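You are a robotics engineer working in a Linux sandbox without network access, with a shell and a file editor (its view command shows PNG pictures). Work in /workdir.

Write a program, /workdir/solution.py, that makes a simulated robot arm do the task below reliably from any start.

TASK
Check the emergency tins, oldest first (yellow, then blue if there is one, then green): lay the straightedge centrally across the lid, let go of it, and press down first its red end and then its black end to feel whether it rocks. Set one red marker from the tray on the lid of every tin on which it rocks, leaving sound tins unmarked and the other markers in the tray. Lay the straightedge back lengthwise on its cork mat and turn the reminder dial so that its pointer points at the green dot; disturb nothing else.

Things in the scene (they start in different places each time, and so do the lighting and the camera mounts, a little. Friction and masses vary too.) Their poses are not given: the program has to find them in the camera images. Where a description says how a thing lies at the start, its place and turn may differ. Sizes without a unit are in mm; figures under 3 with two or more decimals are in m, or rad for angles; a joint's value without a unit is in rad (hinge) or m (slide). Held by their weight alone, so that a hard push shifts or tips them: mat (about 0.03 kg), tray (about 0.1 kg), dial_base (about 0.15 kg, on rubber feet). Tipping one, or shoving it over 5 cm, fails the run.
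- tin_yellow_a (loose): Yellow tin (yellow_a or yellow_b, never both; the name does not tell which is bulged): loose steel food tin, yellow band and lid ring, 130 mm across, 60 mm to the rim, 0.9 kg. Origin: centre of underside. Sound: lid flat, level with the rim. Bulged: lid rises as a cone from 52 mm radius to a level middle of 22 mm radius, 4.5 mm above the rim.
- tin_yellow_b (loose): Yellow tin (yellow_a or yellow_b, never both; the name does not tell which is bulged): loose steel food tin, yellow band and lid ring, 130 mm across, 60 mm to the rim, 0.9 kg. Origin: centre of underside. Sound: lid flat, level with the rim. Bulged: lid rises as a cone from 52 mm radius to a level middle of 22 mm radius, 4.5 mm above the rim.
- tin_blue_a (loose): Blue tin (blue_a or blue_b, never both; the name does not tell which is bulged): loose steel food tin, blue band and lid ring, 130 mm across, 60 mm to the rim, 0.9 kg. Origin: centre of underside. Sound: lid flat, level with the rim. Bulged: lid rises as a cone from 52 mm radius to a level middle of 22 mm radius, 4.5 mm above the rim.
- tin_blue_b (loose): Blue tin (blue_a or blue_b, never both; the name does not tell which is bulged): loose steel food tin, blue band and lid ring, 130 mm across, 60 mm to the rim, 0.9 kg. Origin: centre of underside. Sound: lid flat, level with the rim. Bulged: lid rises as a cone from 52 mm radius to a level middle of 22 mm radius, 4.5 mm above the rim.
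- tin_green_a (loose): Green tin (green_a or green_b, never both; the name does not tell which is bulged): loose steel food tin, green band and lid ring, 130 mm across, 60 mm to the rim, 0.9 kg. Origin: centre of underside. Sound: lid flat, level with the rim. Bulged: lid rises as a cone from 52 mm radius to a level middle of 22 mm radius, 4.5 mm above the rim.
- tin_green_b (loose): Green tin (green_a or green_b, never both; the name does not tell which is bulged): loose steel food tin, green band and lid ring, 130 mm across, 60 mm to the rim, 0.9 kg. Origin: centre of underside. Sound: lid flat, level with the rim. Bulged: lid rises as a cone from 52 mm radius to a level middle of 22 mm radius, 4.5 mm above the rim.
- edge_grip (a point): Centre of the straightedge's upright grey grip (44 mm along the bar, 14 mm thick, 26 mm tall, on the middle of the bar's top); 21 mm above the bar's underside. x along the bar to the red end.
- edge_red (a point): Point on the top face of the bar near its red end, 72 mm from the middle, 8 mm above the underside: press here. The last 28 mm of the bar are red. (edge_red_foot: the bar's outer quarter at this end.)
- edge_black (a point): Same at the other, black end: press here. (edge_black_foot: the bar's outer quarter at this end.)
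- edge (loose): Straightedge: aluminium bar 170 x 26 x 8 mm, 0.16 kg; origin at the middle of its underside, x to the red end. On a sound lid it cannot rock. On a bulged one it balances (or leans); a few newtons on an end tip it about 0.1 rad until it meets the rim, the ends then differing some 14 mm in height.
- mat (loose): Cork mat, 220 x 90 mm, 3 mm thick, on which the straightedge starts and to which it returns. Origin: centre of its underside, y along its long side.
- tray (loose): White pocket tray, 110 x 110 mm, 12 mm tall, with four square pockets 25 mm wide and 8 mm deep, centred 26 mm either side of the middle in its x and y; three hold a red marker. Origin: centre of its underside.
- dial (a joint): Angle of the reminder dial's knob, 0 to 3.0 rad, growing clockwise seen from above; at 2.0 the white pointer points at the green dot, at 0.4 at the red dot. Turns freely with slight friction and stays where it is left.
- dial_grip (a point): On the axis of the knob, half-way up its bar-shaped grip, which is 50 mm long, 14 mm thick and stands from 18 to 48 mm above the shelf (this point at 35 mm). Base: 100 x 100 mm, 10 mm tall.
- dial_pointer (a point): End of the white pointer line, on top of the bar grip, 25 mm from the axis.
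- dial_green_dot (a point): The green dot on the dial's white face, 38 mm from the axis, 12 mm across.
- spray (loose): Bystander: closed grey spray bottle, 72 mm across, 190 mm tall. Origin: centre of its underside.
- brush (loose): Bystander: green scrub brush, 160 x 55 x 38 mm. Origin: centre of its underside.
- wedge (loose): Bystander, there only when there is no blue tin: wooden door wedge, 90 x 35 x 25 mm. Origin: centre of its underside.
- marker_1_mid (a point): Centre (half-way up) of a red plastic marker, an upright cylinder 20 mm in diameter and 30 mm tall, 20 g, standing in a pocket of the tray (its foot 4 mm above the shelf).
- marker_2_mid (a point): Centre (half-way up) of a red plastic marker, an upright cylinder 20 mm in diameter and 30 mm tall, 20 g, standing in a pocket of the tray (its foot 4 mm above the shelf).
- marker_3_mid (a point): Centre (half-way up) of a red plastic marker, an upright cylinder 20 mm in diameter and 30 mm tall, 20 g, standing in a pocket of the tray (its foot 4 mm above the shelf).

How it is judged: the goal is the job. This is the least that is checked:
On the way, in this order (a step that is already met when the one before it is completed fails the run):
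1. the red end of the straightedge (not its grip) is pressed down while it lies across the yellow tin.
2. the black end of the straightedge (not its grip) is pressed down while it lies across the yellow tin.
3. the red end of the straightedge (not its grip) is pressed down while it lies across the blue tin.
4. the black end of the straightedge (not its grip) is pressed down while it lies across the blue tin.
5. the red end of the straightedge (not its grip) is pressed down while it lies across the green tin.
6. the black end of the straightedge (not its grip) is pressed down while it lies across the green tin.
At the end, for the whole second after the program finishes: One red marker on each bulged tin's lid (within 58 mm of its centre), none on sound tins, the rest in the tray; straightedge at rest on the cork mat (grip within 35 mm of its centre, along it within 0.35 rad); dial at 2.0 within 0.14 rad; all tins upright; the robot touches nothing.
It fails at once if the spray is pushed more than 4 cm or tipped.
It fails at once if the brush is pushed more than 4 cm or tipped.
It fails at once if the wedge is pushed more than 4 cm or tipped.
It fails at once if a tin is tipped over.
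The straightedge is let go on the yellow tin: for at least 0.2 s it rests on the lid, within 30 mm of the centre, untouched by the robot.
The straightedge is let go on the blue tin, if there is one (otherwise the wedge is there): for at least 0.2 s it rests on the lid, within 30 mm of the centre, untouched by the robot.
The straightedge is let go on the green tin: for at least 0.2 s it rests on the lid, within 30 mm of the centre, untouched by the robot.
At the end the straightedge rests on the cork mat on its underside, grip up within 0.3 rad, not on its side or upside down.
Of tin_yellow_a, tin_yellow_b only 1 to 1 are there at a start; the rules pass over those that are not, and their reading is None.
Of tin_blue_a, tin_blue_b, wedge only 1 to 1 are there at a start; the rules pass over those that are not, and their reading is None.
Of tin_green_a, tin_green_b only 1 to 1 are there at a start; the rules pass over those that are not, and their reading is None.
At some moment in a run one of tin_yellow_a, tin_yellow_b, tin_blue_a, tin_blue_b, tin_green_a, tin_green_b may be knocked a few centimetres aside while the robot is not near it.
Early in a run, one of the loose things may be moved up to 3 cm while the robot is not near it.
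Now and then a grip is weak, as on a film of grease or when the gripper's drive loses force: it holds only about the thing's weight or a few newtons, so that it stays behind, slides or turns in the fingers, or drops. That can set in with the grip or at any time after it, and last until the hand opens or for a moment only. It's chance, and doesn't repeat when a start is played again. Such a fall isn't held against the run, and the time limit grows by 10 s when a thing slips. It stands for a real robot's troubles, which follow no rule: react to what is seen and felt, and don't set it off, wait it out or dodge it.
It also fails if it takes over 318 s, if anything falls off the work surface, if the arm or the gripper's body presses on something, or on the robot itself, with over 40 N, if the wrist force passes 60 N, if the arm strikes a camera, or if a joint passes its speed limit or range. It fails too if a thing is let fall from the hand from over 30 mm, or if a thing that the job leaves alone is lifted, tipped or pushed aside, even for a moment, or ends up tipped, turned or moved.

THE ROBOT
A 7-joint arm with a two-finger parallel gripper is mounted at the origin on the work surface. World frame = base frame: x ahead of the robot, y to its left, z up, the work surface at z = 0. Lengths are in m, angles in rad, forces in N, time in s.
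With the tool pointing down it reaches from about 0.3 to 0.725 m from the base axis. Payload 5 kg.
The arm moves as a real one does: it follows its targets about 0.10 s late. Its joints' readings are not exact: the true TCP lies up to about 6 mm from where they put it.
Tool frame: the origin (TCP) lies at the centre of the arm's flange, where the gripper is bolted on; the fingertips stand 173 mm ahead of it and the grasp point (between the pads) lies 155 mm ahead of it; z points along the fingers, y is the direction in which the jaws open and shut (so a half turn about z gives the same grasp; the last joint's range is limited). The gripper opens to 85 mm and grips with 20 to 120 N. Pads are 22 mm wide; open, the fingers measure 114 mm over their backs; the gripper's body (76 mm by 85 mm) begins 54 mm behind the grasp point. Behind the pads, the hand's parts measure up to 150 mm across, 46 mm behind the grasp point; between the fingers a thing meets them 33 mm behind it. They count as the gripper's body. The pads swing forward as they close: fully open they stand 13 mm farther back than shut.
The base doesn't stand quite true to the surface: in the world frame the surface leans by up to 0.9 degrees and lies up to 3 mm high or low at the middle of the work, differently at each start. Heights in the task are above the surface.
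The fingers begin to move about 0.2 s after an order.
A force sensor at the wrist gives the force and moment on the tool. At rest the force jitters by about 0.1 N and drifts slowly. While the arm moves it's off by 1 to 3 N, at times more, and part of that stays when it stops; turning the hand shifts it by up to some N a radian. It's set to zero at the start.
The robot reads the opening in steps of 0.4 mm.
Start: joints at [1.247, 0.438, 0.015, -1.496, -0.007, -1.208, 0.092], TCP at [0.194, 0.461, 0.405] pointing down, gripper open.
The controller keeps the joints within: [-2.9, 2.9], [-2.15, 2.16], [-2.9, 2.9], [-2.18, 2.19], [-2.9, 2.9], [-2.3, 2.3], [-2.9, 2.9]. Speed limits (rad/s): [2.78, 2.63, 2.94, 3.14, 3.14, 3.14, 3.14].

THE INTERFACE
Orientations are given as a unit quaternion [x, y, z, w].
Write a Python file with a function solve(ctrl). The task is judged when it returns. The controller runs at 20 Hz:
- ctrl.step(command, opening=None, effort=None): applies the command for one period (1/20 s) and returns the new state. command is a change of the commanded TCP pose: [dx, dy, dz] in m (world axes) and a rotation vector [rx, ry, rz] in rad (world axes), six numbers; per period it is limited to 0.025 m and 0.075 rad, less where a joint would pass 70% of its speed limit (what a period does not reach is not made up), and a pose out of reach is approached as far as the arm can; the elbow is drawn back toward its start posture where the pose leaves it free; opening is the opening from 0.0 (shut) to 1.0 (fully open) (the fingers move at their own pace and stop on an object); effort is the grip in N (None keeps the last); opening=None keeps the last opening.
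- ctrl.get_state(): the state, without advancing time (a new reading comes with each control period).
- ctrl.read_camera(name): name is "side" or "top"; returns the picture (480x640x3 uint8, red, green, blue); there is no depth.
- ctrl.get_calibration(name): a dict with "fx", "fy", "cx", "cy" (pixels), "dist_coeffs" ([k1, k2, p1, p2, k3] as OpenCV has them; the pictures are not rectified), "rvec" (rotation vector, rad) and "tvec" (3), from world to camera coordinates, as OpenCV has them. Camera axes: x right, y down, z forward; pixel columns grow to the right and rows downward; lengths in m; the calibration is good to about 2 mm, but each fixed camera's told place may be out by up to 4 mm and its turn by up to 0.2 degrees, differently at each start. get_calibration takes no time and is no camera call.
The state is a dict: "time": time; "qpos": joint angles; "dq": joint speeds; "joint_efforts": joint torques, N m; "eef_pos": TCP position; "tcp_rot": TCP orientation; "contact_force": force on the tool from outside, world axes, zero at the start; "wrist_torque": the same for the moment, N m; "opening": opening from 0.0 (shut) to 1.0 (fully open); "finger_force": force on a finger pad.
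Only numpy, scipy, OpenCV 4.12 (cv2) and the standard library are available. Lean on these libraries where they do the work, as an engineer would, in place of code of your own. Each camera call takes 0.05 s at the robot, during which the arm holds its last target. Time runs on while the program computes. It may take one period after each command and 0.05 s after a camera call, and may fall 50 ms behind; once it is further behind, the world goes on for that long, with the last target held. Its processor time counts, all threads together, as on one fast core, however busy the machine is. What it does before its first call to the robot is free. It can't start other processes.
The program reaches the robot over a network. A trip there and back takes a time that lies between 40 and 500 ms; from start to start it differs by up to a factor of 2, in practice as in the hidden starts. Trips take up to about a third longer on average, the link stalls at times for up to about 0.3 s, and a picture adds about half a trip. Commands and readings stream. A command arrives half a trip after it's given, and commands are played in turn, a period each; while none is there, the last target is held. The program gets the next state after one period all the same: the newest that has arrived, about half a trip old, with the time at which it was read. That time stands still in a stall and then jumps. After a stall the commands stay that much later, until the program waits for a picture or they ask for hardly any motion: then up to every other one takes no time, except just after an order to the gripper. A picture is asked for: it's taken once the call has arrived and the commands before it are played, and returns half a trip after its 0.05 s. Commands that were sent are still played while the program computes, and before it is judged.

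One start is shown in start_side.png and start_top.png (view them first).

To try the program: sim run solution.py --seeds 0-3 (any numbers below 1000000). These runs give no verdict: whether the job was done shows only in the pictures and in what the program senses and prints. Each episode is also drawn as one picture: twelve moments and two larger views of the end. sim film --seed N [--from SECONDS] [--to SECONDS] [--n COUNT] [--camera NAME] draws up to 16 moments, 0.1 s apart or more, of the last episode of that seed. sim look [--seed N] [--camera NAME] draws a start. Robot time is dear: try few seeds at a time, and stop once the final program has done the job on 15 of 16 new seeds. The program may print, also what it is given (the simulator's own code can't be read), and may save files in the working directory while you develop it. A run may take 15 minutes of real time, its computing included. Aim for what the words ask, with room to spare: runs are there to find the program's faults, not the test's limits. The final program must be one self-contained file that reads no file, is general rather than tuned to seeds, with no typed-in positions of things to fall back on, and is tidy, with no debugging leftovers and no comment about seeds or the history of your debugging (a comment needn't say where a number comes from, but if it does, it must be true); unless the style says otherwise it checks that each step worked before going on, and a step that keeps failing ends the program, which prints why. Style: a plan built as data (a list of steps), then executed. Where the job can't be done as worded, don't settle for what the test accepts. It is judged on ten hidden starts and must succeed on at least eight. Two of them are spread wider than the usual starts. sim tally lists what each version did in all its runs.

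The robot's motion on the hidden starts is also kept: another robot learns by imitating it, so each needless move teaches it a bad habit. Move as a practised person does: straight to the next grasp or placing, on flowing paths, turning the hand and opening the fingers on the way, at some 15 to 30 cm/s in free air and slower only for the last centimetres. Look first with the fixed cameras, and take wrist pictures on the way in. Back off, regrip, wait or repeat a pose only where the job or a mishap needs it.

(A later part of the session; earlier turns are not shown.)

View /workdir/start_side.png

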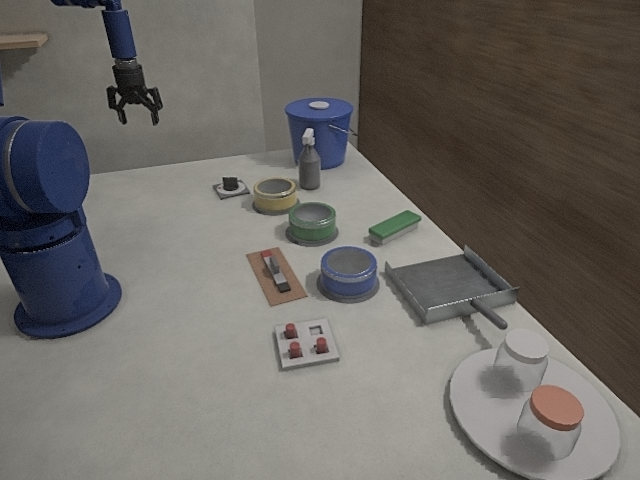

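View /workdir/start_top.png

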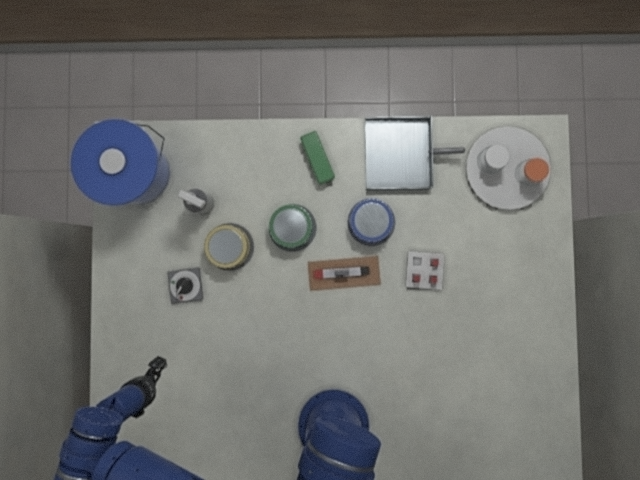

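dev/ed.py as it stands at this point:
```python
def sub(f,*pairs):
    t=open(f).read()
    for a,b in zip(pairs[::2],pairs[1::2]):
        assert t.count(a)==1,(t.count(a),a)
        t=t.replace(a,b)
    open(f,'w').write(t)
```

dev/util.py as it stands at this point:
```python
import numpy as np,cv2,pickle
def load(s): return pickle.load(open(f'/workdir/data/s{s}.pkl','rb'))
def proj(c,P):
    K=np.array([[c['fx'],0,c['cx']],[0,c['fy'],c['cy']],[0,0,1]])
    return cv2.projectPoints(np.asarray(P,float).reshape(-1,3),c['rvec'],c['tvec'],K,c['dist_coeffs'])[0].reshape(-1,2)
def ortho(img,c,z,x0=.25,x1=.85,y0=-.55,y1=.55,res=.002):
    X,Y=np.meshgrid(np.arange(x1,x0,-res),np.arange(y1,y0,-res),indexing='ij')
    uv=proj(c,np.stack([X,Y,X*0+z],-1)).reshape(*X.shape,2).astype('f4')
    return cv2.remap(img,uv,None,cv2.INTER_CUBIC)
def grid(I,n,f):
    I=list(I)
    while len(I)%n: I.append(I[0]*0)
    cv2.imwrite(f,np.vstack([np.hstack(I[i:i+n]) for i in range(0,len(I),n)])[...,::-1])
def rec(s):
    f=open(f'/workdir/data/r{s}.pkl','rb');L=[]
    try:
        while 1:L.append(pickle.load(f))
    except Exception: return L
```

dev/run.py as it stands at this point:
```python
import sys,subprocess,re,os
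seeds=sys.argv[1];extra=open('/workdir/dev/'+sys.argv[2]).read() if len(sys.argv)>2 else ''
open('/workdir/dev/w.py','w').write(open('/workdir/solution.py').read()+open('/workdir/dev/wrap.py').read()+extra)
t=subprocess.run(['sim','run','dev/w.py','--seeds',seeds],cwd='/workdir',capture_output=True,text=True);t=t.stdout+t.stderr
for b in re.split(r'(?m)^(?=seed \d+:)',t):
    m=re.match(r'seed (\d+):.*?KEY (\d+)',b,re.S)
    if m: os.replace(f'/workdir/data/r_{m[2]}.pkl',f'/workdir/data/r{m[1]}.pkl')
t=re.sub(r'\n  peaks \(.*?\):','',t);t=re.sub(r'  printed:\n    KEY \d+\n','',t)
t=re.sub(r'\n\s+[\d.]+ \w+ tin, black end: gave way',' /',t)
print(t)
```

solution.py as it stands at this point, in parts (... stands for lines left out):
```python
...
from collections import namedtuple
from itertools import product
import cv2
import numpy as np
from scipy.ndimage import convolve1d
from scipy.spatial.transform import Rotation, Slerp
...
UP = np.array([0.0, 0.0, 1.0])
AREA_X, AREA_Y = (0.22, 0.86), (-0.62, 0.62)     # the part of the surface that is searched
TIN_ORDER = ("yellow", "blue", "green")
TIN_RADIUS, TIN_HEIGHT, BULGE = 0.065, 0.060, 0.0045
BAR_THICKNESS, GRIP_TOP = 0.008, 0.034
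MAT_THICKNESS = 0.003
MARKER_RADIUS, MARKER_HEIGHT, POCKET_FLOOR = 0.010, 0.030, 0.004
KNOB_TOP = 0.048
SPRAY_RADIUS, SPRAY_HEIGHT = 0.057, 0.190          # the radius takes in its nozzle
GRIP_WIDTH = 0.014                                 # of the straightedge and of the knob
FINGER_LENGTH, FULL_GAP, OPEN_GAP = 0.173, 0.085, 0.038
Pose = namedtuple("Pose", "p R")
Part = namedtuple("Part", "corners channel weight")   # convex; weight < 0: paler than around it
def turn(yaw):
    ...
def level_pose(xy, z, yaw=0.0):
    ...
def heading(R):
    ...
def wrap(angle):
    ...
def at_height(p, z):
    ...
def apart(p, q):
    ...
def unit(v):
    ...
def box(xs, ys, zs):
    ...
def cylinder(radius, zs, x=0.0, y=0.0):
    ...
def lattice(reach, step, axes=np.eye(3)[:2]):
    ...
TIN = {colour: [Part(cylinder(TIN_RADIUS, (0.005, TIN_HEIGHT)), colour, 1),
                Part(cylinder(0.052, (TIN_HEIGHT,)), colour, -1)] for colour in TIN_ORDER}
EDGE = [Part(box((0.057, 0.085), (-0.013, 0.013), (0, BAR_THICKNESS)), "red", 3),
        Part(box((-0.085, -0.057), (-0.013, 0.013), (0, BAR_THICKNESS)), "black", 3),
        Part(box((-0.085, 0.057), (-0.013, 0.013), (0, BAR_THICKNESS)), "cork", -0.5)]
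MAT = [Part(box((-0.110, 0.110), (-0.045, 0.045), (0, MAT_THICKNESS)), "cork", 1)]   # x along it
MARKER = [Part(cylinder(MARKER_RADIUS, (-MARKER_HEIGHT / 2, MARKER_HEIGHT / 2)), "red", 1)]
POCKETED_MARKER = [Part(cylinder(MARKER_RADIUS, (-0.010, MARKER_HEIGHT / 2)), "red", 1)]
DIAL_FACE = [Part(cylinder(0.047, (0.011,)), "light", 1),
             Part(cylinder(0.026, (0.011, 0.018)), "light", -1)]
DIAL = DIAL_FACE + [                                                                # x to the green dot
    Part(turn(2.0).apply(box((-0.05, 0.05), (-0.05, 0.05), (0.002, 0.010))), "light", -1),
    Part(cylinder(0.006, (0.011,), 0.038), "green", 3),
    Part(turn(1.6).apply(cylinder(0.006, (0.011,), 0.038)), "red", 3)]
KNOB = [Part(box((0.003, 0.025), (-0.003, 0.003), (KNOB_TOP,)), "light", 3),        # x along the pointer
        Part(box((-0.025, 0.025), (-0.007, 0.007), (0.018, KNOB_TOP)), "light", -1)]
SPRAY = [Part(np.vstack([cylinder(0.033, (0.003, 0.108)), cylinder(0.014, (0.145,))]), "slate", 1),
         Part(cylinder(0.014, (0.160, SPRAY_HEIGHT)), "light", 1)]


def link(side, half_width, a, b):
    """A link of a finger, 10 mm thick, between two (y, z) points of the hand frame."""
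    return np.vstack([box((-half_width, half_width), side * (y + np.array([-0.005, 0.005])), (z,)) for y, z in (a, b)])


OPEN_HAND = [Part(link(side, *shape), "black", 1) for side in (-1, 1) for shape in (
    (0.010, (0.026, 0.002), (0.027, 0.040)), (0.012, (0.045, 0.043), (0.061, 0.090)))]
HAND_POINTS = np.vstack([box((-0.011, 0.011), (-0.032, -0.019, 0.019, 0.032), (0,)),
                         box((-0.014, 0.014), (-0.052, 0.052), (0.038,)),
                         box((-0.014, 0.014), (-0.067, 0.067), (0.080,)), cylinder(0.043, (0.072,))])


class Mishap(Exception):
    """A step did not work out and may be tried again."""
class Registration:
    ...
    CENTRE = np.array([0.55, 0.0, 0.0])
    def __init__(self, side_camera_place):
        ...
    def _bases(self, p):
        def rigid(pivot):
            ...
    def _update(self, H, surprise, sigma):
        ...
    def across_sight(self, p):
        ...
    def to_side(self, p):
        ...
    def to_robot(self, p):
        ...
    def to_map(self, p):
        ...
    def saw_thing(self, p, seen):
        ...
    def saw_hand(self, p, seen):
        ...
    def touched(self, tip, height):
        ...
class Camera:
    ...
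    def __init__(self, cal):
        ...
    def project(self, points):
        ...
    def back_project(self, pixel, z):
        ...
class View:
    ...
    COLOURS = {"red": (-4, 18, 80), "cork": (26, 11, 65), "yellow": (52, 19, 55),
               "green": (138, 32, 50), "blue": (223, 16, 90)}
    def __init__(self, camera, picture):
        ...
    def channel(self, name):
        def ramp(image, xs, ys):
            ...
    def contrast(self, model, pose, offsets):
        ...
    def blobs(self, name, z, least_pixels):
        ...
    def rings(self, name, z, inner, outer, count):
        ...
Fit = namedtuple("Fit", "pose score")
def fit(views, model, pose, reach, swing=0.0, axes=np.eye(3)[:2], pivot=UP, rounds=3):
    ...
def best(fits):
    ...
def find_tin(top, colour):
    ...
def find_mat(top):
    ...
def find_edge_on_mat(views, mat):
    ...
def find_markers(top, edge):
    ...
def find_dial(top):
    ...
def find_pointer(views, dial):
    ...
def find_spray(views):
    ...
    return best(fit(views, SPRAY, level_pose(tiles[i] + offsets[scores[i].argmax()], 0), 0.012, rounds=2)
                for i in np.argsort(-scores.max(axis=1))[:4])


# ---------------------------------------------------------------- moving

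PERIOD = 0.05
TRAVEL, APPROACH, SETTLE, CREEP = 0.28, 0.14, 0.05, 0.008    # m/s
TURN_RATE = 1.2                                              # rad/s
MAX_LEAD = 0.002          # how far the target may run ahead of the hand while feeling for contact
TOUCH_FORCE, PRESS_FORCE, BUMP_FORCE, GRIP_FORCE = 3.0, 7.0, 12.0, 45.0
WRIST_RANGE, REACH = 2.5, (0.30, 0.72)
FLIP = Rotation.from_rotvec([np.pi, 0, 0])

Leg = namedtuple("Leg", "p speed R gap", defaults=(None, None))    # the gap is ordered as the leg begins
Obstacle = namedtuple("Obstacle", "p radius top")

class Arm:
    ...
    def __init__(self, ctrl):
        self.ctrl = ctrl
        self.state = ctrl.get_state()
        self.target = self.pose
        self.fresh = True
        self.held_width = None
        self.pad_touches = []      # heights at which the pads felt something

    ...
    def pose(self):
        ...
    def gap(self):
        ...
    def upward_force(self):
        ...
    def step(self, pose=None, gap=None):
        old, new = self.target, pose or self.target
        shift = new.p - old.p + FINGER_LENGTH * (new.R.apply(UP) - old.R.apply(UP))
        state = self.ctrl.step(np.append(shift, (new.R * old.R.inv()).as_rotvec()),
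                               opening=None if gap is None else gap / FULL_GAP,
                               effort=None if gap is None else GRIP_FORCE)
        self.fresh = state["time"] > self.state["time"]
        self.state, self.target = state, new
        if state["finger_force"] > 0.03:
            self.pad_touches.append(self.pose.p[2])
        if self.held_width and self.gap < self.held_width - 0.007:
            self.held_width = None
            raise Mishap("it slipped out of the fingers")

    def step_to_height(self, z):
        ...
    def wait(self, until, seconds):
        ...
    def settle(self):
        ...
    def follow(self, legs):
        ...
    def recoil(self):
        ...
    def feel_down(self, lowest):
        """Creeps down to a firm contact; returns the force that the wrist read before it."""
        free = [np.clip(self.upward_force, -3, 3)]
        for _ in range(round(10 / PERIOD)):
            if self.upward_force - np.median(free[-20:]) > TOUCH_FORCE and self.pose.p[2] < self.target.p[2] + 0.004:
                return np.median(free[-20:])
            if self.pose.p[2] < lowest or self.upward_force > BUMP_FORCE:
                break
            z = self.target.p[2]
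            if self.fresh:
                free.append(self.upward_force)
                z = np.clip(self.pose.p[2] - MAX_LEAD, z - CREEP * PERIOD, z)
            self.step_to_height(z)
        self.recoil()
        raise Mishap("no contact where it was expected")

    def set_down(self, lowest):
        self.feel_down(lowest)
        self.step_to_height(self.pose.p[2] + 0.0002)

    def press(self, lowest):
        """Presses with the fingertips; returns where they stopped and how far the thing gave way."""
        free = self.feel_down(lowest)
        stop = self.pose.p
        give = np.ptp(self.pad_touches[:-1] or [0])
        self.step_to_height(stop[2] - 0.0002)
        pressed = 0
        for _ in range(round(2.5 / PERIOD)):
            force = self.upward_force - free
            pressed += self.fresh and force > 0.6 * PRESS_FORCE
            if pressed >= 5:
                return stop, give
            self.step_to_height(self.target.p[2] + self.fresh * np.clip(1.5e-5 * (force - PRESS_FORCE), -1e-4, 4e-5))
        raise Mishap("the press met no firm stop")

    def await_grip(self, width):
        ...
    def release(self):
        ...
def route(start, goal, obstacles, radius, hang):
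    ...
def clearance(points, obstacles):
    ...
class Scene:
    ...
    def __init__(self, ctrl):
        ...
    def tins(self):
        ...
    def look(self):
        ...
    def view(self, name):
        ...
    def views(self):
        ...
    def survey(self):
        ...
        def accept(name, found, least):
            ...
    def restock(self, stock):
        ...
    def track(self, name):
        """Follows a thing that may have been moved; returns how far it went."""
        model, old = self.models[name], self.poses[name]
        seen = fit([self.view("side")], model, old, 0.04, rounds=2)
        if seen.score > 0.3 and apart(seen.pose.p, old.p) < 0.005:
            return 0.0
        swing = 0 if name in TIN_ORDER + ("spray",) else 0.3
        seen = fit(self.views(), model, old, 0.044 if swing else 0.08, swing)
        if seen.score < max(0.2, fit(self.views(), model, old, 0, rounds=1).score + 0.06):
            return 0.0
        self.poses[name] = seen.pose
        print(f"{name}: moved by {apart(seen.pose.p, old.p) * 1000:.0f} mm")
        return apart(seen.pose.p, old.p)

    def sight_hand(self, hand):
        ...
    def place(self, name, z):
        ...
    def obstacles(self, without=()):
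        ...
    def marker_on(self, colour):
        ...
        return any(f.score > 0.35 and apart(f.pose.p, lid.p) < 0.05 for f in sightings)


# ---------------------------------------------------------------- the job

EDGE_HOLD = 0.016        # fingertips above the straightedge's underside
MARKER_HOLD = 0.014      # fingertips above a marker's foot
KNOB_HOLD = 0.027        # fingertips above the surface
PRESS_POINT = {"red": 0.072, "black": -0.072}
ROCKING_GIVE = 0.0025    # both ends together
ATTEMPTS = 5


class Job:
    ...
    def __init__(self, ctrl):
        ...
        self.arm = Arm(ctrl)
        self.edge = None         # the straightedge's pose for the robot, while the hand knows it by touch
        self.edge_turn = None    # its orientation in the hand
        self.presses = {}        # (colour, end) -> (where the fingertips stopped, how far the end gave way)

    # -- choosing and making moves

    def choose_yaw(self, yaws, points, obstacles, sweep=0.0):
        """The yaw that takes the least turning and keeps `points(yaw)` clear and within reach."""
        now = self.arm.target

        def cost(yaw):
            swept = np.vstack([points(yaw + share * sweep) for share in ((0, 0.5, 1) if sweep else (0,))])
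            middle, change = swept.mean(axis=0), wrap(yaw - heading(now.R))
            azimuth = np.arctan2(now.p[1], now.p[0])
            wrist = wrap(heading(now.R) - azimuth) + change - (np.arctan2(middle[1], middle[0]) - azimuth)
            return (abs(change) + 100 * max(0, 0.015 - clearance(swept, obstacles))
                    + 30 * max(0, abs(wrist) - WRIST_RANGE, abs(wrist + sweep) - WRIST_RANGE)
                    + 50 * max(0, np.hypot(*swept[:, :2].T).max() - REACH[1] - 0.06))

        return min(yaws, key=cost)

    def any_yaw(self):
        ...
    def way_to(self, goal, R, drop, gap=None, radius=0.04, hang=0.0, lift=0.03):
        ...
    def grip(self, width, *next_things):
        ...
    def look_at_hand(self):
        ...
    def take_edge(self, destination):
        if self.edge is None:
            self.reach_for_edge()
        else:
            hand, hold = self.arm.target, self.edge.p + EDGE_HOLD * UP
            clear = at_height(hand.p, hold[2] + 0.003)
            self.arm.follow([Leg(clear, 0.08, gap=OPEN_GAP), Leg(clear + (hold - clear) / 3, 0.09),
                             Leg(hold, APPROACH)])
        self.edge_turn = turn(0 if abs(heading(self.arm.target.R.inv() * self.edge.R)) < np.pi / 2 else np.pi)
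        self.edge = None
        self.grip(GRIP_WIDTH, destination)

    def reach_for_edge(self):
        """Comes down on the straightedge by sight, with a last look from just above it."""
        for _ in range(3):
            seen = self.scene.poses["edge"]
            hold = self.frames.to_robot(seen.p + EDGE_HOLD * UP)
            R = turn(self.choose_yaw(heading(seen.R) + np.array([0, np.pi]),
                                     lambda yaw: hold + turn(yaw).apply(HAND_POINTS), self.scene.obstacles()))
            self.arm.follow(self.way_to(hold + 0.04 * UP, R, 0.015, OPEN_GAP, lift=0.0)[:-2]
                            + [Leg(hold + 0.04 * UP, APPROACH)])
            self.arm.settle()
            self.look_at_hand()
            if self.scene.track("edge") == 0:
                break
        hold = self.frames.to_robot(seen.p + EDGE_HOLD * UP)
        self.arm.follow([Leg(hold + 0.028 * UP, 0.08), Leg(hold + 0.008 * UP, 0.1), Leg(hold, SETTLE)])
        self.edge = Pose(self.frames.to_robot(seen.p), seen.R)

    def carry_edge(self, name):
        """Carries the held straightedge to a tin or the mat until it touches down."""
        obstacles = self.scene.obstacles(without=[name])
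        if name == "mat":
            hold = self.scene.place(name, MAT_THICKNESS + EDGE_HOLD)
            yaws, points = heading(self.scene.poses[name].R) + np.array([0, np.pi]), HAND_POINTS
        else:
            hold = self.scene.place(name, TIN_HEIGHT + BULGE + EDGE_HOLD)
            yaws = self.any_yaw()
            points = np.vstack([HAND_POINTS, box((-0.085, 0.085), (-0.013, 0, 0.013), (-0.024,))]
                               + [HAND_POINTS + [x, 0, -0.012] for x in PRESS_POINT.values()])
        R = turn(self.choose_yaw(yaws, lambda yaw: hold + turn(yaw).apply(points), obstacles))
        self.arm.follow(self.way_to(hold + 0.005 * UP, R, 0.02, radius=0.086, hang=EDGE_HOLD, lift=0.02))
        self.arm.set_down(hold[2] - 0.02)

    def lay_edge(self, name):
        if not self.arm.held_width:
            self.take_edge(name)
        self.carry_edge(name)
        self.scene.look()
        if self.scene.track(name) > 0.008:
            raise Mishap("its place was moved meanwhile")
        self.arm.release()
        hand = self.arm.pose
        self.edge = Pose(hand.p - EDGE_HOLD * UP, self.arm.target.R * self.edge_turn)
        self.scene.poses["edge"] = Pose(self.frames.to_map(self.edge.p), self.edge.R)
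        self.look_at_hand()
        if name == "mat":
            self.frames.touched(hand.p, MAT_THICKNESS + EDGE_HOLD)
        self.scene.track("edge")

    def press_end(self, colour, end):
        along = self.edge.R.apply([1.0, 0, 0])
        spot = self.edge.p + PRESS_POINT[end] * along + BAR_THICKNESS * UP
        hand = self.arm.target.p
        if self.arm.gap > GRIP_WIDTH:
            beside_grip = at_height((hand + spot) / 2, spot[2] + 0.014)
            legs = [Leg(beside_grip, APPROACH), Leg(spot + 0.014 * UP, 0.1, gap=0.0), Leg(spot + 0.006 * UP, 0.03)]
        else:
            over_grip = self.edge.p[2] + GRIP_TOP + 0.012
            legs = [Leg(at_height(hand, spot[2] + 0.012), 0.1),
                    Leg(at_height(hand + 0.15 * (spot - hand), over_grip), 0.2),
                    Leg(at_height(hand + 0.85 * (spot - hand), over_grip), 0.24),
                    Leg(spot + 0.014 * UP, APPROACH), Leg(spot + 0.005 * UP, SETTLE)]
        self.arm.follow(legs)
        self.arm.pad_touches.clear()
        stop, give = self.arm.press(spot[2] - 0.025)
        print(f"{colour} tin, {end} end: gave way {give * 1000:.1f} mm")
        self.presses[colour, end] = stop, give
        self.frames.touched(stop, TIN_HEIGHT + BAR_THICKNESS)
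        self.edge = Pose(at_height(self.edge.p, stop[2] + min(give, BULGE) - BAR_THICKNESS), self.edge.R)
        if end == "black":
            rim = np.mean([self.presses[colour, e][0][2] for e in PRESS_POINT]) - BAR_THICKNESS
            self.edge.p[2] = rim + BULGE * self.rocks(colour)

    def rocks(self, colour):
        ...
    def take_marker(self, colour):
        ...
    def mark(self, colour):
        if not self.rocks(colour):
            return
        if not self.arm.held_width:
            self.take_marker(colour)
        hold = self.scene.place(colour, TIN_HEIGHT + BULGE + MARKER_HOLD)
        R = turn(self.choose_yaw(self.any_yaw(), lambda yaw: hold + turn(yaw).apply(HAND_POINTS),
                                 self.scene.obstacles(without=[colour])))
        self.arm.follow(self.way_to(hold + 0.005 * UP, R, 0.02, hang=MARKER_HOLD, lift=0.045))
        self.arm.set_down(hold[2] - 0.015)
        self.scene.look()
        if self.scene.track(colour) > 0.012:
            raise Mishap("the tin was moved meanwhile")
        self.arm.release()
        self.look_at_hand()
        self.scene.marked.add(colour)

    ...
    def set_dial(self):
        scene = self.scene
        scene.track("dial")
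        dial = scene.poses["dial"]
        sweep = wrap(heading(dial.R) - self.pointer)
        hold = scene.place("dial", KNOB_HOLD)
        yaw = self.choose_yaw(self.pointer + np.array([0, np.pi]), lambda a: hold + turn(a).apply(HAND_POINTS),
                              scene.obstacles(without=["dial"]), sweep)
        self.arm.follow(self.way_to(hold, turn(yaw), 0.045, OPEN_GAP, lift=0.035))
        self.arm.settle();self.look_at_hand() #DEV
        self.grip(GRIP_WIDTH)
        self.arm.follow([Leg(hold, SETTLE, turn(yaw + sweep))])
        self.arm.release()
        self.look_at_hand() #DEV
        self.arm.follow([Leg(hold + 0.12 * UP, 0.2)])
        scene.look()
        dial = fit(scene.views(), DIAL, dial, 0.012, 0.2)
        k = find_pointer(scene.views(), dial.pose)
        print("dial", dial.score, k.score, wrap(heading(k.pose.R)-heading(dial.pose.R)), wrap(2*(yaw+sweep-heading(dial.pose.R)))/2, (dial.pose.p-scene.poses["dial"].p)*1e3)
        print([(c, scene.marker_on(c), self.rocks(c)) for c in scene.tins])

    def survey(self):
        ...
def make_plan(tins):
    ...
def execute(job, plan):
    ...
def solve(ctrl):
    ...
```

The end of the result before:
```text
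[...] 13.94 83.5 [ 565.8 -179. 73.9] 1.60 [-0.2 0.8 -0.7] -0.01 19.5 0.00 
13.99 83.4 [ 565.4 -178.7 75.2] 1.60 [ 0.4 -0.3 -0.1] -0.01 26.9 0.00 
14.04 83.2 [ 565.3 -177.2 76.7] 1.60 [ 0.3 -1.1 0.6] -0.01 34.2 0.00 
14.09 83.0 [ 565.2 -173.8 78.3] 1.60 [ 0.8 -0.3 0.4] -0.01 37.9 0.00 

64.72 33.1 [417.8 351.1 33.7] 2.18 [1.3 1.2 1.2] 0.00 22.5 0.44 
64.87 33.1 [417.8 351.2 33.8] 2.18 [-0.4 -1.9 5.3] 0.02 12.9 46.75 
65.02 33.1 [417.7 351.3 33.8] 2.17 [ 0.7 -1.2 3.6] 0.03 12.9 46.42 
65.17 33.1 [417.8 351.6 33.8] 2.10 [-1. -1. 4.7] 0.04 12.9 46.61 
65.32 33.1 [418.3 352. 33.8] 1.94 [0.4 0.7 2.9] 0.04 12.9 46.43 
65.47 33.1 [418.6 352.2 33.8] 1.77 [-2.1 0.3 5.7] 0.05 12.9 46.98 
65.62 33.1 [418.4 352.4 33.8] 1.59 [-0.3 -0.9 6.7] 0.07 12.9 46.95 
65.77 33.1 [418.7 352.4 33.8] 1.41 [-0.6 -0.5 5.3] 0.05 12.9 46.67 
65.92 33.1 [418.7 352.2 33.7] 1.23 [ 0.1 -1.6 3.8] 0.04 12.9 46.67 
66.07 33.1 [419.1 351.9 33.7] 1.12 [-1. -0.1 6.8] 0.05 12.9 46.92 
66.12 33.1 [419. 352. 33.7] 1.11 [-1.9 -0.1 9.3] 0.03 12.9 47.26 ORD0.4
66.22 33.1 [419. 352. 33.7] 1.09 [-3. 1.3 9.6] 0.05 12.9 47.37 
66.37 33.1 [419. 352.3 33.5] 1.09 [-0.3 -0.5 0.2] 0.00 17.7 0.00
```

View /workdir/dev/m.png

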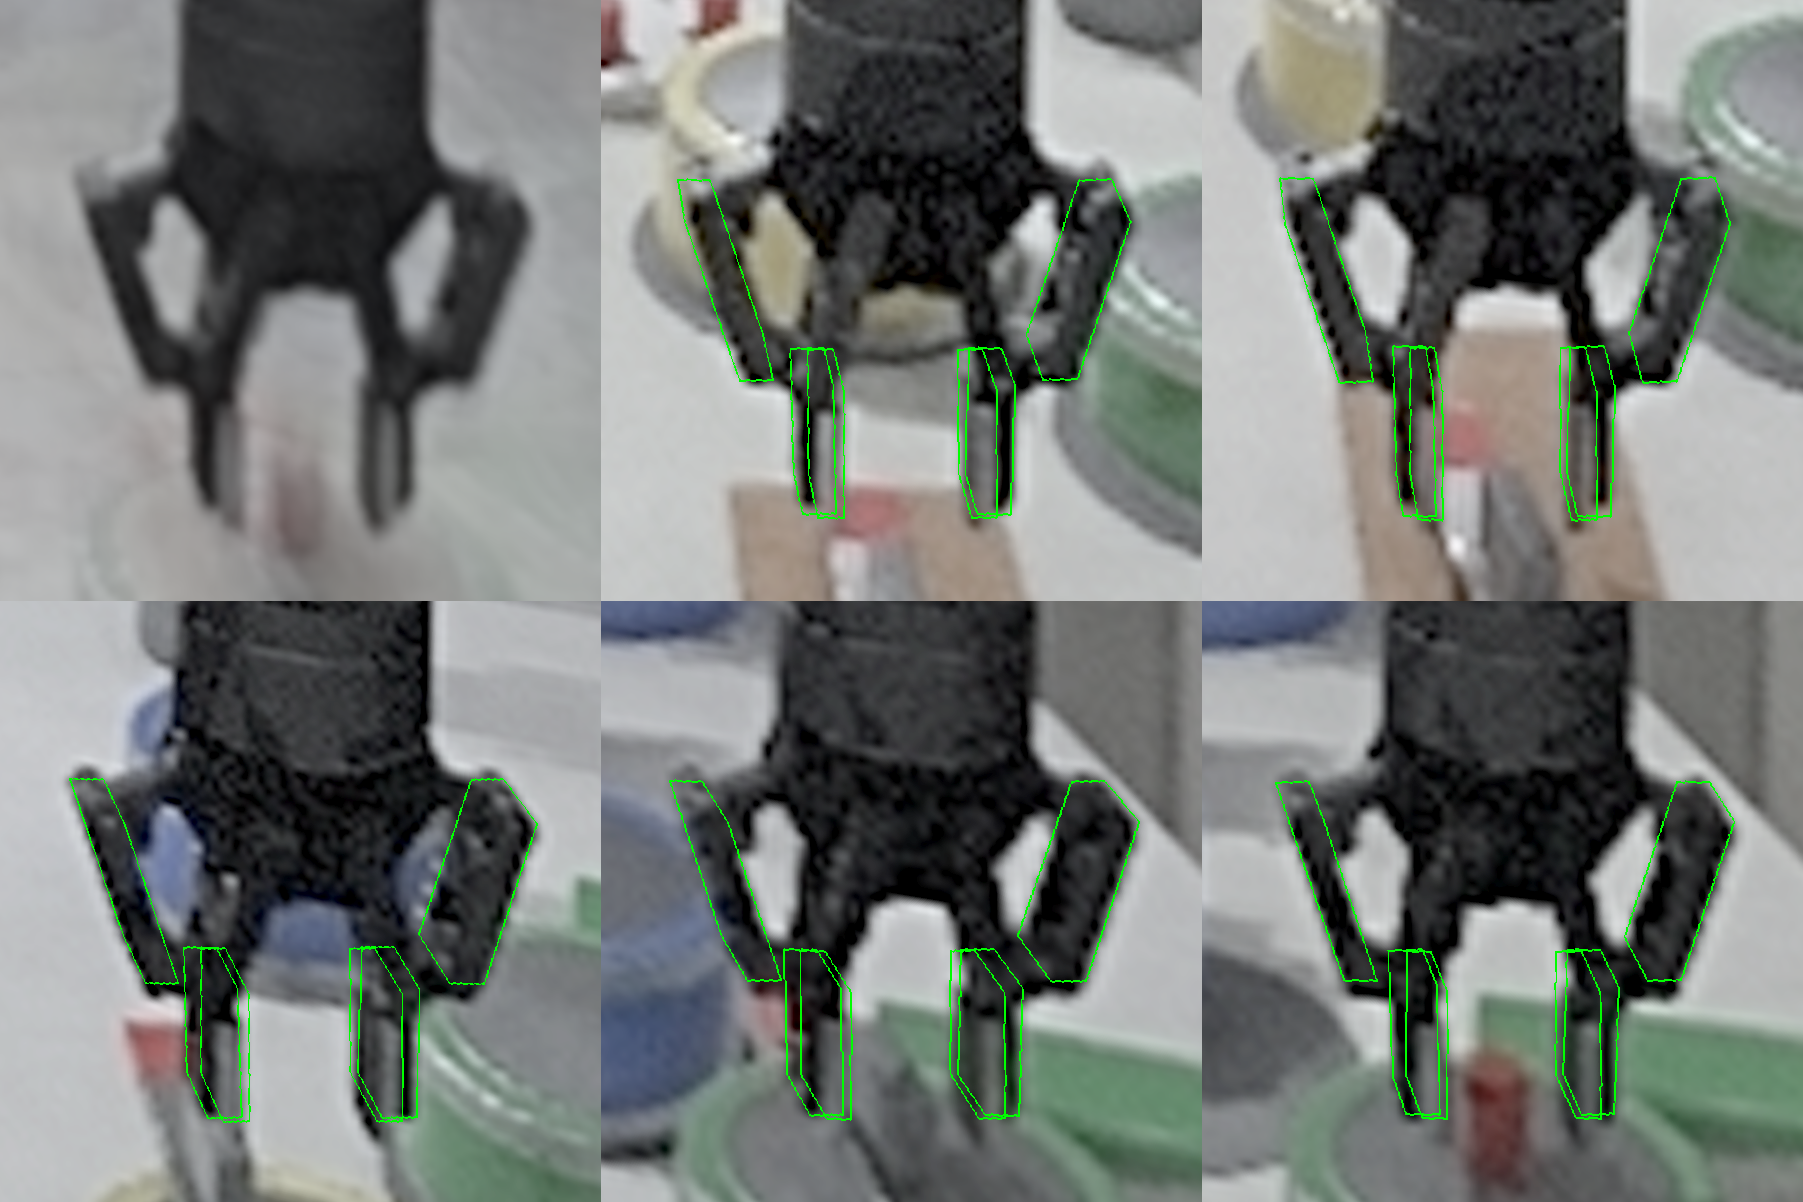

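```bash
cd /workdir/dev; cat >> ed.py <<'E'
def between(f,a,b,new):
    t=open(f).read();assert t.count(a)==1,(t.count(a),a);i=t.index(a);j=t.index(b,i+1);open(f,'w').write(t[:i]+new+t[j:])
E
python3 - <<'E'
from ed import *
F='../solution.py'
between(F,'OPEN_HAND = ','HAND_POINTS','''OPEN_HAND = [Part(corners, "black", 1) for corners in [
    cylinder(0.0375, (0.115, 0.165)), box((-0.015, 0.015), (-0.02, 0.02), (0.0775, 0.11)),
    *(link(side, *shape) for side in (-1, 1) for shape in (
        (0.007, (0.026, 0.003), (0.027, 0.047)), (0.011, (0.044, 0.047), (0.062, 0.096)),
        (0.015, (0.025, 0.050), (0.017, 0.080)), (0.008, (0.036, 0.0455), (0.036, 0.050))))]]
''')
sub(F,'0.28, 0.14, 0.05, 0.008 ','0.28, 0.14, 0.04, 0.008 ',
'MAX_LEAD = 0.002          # how far the target may run ahead of the hand while feeling for contact','MAX_LEAD = 0.27           # s by which the target may run ahead of the hand while feeling for contact',
'3.0, 7.0, 12.0, 45.0','3.0, 7.0, 12.0, 28.0',
'''            self.pad_touches.append(self.pose.p[2])
''','''            self.pad_touches.append(self.pose.p[2])
        elif self.pad_touches and self.pose.p[2] > self.pad_touches[-1] + 0.001:
            self.pad_touches.clear()
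''','# heights at which the pads felt something','# heights at which the pads have felt something since they last rose clear',
'''        free = [np.clip''','''        stiffness = (0.62 / np.hypot(*self.pose.p[:2])) ** 2      # the arm is stiffer near its base
        speed = CREEP / max(1.0, stiffness)
        free = [np.clip''','self.pose.p[2] - MAX_LEAD, z - CREEP * PERIOD','self.pose.p[2] - speed * MAX_LEAD, z - speed * PERIOD',
'self.step_to_height(self.pose.p[2] + 0.0002)','self.step_to_height(self.pose.p[2] + 0.0008)',
'self.step_to_height(stop[2] - 0.0002)','self.step_to_height(stop[2] + 0.0002)',
'''[Leg(clear, 0.08, gap=OPEN_GAP), Leg(clear + (hold - clear) / 3, 0.09),
                             Leg(hold, APPROACH)])''','''[Leg(clear, 0.05), Leg(clear + (hold - clear) / 3, 0.1, gap=OPEN_GAP),
                             Leg(hold, APPROACH)])''',
'def choose_yaw(self, yaws, points, obstacles, sweep=0.0):','def choose_yaw(self, yaws, points, obstacles, sweep=0.0, broadside=0.0):',
'''            return (abs(change) + 100''','''            sight = middle - self.frames.eye
            shown = abs(np.sin(yaw - np.arctan2(sight[1], sight[0])))
            return (abs(change) + 3 * max(0, broadside - shown) + 100''',
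'apply(points), obstacles))','apply(points), obstacles, broadside=0.7))',
'self.arm.follow(self.way_to(hold + 0.005 * UP, R, 0.02, radius','self.arm.follow(self.way_to(hold + 0.004 * UP, R, 0.02, radius',
'self.way_to(hold + 0.005 * UP, R, 0.02, hang','self.way_to(hold + 0.004 * UP, R, 0.02, hang',
'''        self.scene.track("edge")

''','''        pose = Pose(self.frames.to_map(self.edge.p), self.edge.R)
        seen = fit([self.scene.view("side")], EDGE, pose, 0.03, axes=pose.R.apply([[1.0, 0, 0]]))
        print("laid", name, round(seen.score,2), (seen.pose.p-pose.p)*1e3, (seen.pose.p-self.scene.poses[name].p)*1e3) #DEV

''','Leg(spot + 0.006 * UP, 0.03)]','Leg(spot + 0.004 * UP, 0.03)]','Leg(at_height(hand, spot[2] + 0.012), 0.1)','Leg(at_height(hand, spot[2] + 0.014), 0.08)',
'Leg(spot + 0.014 * UP, APPROACH), Leg(spot + 0.005 * UP, SETTLE)]','Leg(spot + 0.012 * UP, APPROACH), Leg(spot + 0.004 * UP, SETTLE)]',
'        self.arm.pad_touches.clear()\n        stop','        stop','0.044 if swing else 0.08','0.044 if swing else 0.11',
'KNOB_HOLD = 0.027 ','KNOB_HOLD = 0.036 ',
'''        self.grip(GRIP_WIDTH)
        self.arm.follow([Leg(hold, SETTLE, turn(yaw + sweep))])
''','''        self.arm.follow([Leg(hold - 0.002 * UP, 0.006, gap=0.015), Leg(hold - 0.011 * UP, 0.006, turn(yaw + sweep))])
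        self.grip(GRIP_WIDTH)
''','DIAL, dial, 0.012, 0.2)','DIAL, dial, 0.012, 0.6)')
E
cat > st.py <<'E'
import sys
from util import *
for s in sys.argv[1:]:
    L=rec(s);print(s,'F',[(round(e[3]['time'],2),round(float(e[3]['contact_force'][2]))) for e in L if e[0]=='step' and np.linalg.norm(e[3]['contact_force'])>27])
    print('  ',*['%d:%s'%(e[1],np.round(e[2]*1e3,1).tolist()) for e in L if e[0]=='upd' and e[1]>0])
E
python3 run.py 3-8; python3 st.py 3 4 5 6 7 8
```

```text
seed 3: stopped at 42.30 s: the force at the wrist passed 60 N (42.3 s, 0.4 s of it while the program computed) {'wrist_N': 61.62, 'joint_speed': 0.41}
    8.7 laid yellow 0.18 [ 0.9 -2.5  0. ] [ 1.7 -0.6 63.2]
    11.7 yellow tin, red end: gave way 0.0 mm / 0.0 mm
    19.6 laid blue 0.4 [ 0.4 -0.8  0. ] [-0.5 -1.3 64.7]
    23.5 blue tin, red end: gave way 4.4 mm / 5.1 mm
    32.0 laid green 0.37 [ 0.3 -0.8  0. ] [-0.2  1.6 66.7]
    35.4 green tin, red end: gave way 4.3 mm / 4.6 mm
seed 4: stopped at 45.29 s: the force at the wrist passed 60 N (45.29 s, 0.37 s of it while the program computed) {'wrist_N': 60.81, 'joint_speed': 0.34}
    8.4 laid yellow 0.54 [ 0.6 -1.2  0. ] [ 1.5 -1.4 66.8]
    11.5 yellow tin, red end: gave way 4.6 mm / 4.3 mm
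    21.0 laid green 0.53 [-1.7  3.1  0. ] [-1.7  3.  61.1]
    23.7 green tin, red end: gave way 0.0 mm / 0.0 mm
    32.5 laid mat 0.73 [0. 0. 0.] [0.1 1.9 3.4]
seed 5: stopped at 67.62 s: the force at the wrist passed 60 N (67.62 s, 0.42 s of it while the program computed) {'wrist_N': 62.07, 'joint_speed': 0.34}
    8.3 laid yellow 0.55 [-0.6  1.2  0. ] [-1.1 -0.1 65.3]
    11.4 yellow tin, red end: gave way 4.3 mm / 3.9 mm
    20.7 laid blue 0.51 [-1.8  3.6  0. ] [-2.   3.8 61.8]
    23.3 blue tin, red end: gave way 0.0 mm / 0.0 mm
    31.5 laid green 0.54 [-1.6  3.2  0. ] [-2.7  4.2 67. ]
    34.6 green tin, red end: gave way 4.4 mm / 4.4 mm
    44.3 laid mat 0.67 [-0.2 -2.7  0. ] [-0.2 -2.   2.7]
    67.1 green: moved by 51 mm
seed 6: ran (49.33 s, 0.48 s of it while the program computed) {'wrist_N': 41.44, 'joint_speed': 0.35}
    9.6 laid yellow 0.51 [ 0.3 -0.8  0. ] [-0.1 -0.3 59.8]
    11.6 yellow tin, red end: gave way 0.0 mm / 0.0 mm
    19.7 laid green 0.44 [ 0.5 -1.2  0. ] [ 0.5 -0.9 63.5]
    22.7 green tin, red end: gave way 4.6 mm / 4.3 mm
    27.6 yellow: moved by 60 mm
    31.8 laid mat 0.55 [-0.9  4.8  0. ] [-1.1  5.3  3.8]
    46.4 dial 0.39876787442566175 0.24754156160117707 0.20000000000000018 0.05555555555555558 [ 1.8 -3.6  0. ]
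    46.4 [('yellow', False, np.False_), ('green', True, np.True_)]
    46.4 Done. Marked: green
seed 7: ran (69.13 s, 0.46 s of it while the program computed) {'wrist_N': 38.53, 'joint_speed': 0.35}
    8.6 laid yellow 0.62 [ 0.2 -0.4  0. ] [ 0.9  0.8 63. ]
    11.0 yellow tin, red end: gave way 0.0 mm / 0.0 mm
    21.1 laid blue 0.39 [ 2.5 -4.7  0. ] [ 2.9 -3.8 64.4]
    26.9 blue tin, red end: gave way 4.4 mm / 4.8 mm
    37.4 laid green 0.41 [ 0.4 -0.8  0. ] [ 0.9  0.6 61.9]
    40.2 green tin, red end: gave way 0.0 mm / 0.0 mm
    44.9 blue: moved by 52 mm
    50.1 laid mat 0.53 [ 0.2 -1.3  0. ] [-0.  -0.8  3.2]
    66.1 dial 0.5064100558296767 0.17585584230303786 0.2333333333333334 0.05555555555555536 [ 4.  -4.4  0. ]
    66.1 [('yellow', False, np.False_), ('blue', True, np.True_), ('green', False, np.False_)]
    66.1 Done. Marked: blue
seed 8: ran (63.42 s, 0.52 s of it while the program computed) {'wrist_N': 53.21, 'joint_speed': 0.56}
    8.4 laid yellow 0.5 [0.4 0.2 0. ] [ 1.3  0.4 62.3]
    10.8 yellow tin, red end: gave way 0.0 mm / 0.0 mm
    19.3 laid blue 0.38 [-3.2 -1.6  0. ] [-2.7 -1.1 60.4]
    21.8 blue tin, red end: gave way 0.0 mm / 0.0 mm
    26.0 green: moved by 70 mm
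    30.2 laid green 0.43 [ 3.2 -5.9  0. ] [ 4.6 -4.6 66.6]
    33.4 green tin, red end: gave way 4.9 mm / 3.6 mm
    41.9 laid mat 0.53 [-1.9 -9.6  0. ] [ -2.1 -10.1   3.3]
    45.9 mark green: it slipped out of the fingers
    47.7 spray: moved by 133 mm
    58.6 spray: moved by 133 mm
    60.5 dial 0.5027984293643775 0.2695884482485077 0.3000000000000007 0.2999999999999998 [ 0.  -6.2  0. ]
    60.5 [('yellow', False, np.False_), ('blue', False, np.False_), ('green', True, np.True_)]
    60.5 Done. Marked: green
seed 3 drawn, picture: /workdir/pics/film_53_3.png
seed 4 drawn, picture: /workdir/pics/film_53_4.png
seed 5 drawn, picture: /workdir/pics/film_53_5.png
seed 6 drawn, picture: /workdir/pics/film_53_6.png
seed 7 drawn, picture: /workdir/pics/film_53_7.png
seed 8 drawn, picture: /workdir/pics/film_53_8.png
6 run

3 F [(42.24, 62)]
   3:[0.4, -4.0] 8:[-1.3, 1.3] 11:[0.8] 14:[1.1] 19:[-0.0, -1.3] 23:[-0.8] 27:[-0.5] 31:[-0.4, -1.8] 35:[1.3] 38:[0.6]
4 F [(45.23, 45)]
   3:[-2.7, -3.1] 11:[5.1] 15:[0.9] 21:[0.4, -4.0] 23:[0.7] 26:[-0.2] 32:[-0.0, 2.2] 32:[0.9] 34:[-1.3, -2.2] 39:[1.8, -0.4]
5 F [(43.73, 29), (43.78, 29), (43.83, 30), (43.88, 32), (43.93, 36), (47.61, 29), (47.66, 33), (67.55, 52)]
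   3:[-0.4, -0.9] 8:[-1.3, -3.1] 11:[1.4] 15:[0.5] 20:[-0.0, -3.1] 23:[0.9] 26:[0.1] 31:[-0.9, 0.4] 34:[1.6] 38:[0.3] 44:[0.4, 1.8] 44:[-0.4] 47:[0.0, 0.4] 53:[1.3, 1.3] 57:[-0.4, -1.3] 60:[0.4, -0.4] 64:[-0.4, -0.4]
6 F [(44.74, 28), (44.79, 28), (44.84, 30), (44.89, 40), (44.94, 42), (44.99, 36)]
   3:[-1.8, -2.7] 9:[0.4, 0.0] 11:[3.2] 14:[1.8] 19:[0.4, -0.4] 22:[-0.6] 26:[0.6] 31:[-0.9, -1.3] 31:[1.6] 34:[-0.4, -0.0] 38:[0.0, -1.8] 42:[-0.4, -0.9] 45:[0.9, -6.2]
7 F [(64.4, 38), (64.45, 38), (64.5, 31)]
   3:[-3.1, -3.6] 8:[-0.0, -1.8] 11:[4.3] 14:[1.0] 21:[0.4, 1.8] 26:[-1.6] 31:[0.2] 37:[0.0, 3.1] 40:[0.3] 43:[1.1] 50:[-0.9, 0.9] 50:[0.2] 53:[-0.4, -1.3] 58:[0.0, 0.0] 61:[-0.9, 3.1] 65:[0.0, -3.1]
8 F [(59.1, 44), (59.15, 58), (59.2, 48)]
   3:[0.4, -1.8] 10:[4.6] 13:[0.9] 19:[0.4, 0.4] 21:[0.6] 24:[0.6] 33:[0.5] 36:[2.1] 41:[-0.9, -1.3] 41:[0.4] 44:[-0.9, -0.4] 47:[0.4, -1.3] 54:[0.0, -3.6] 56:[-0.4, -6.2] 59:[-0.4, -3.1]
```

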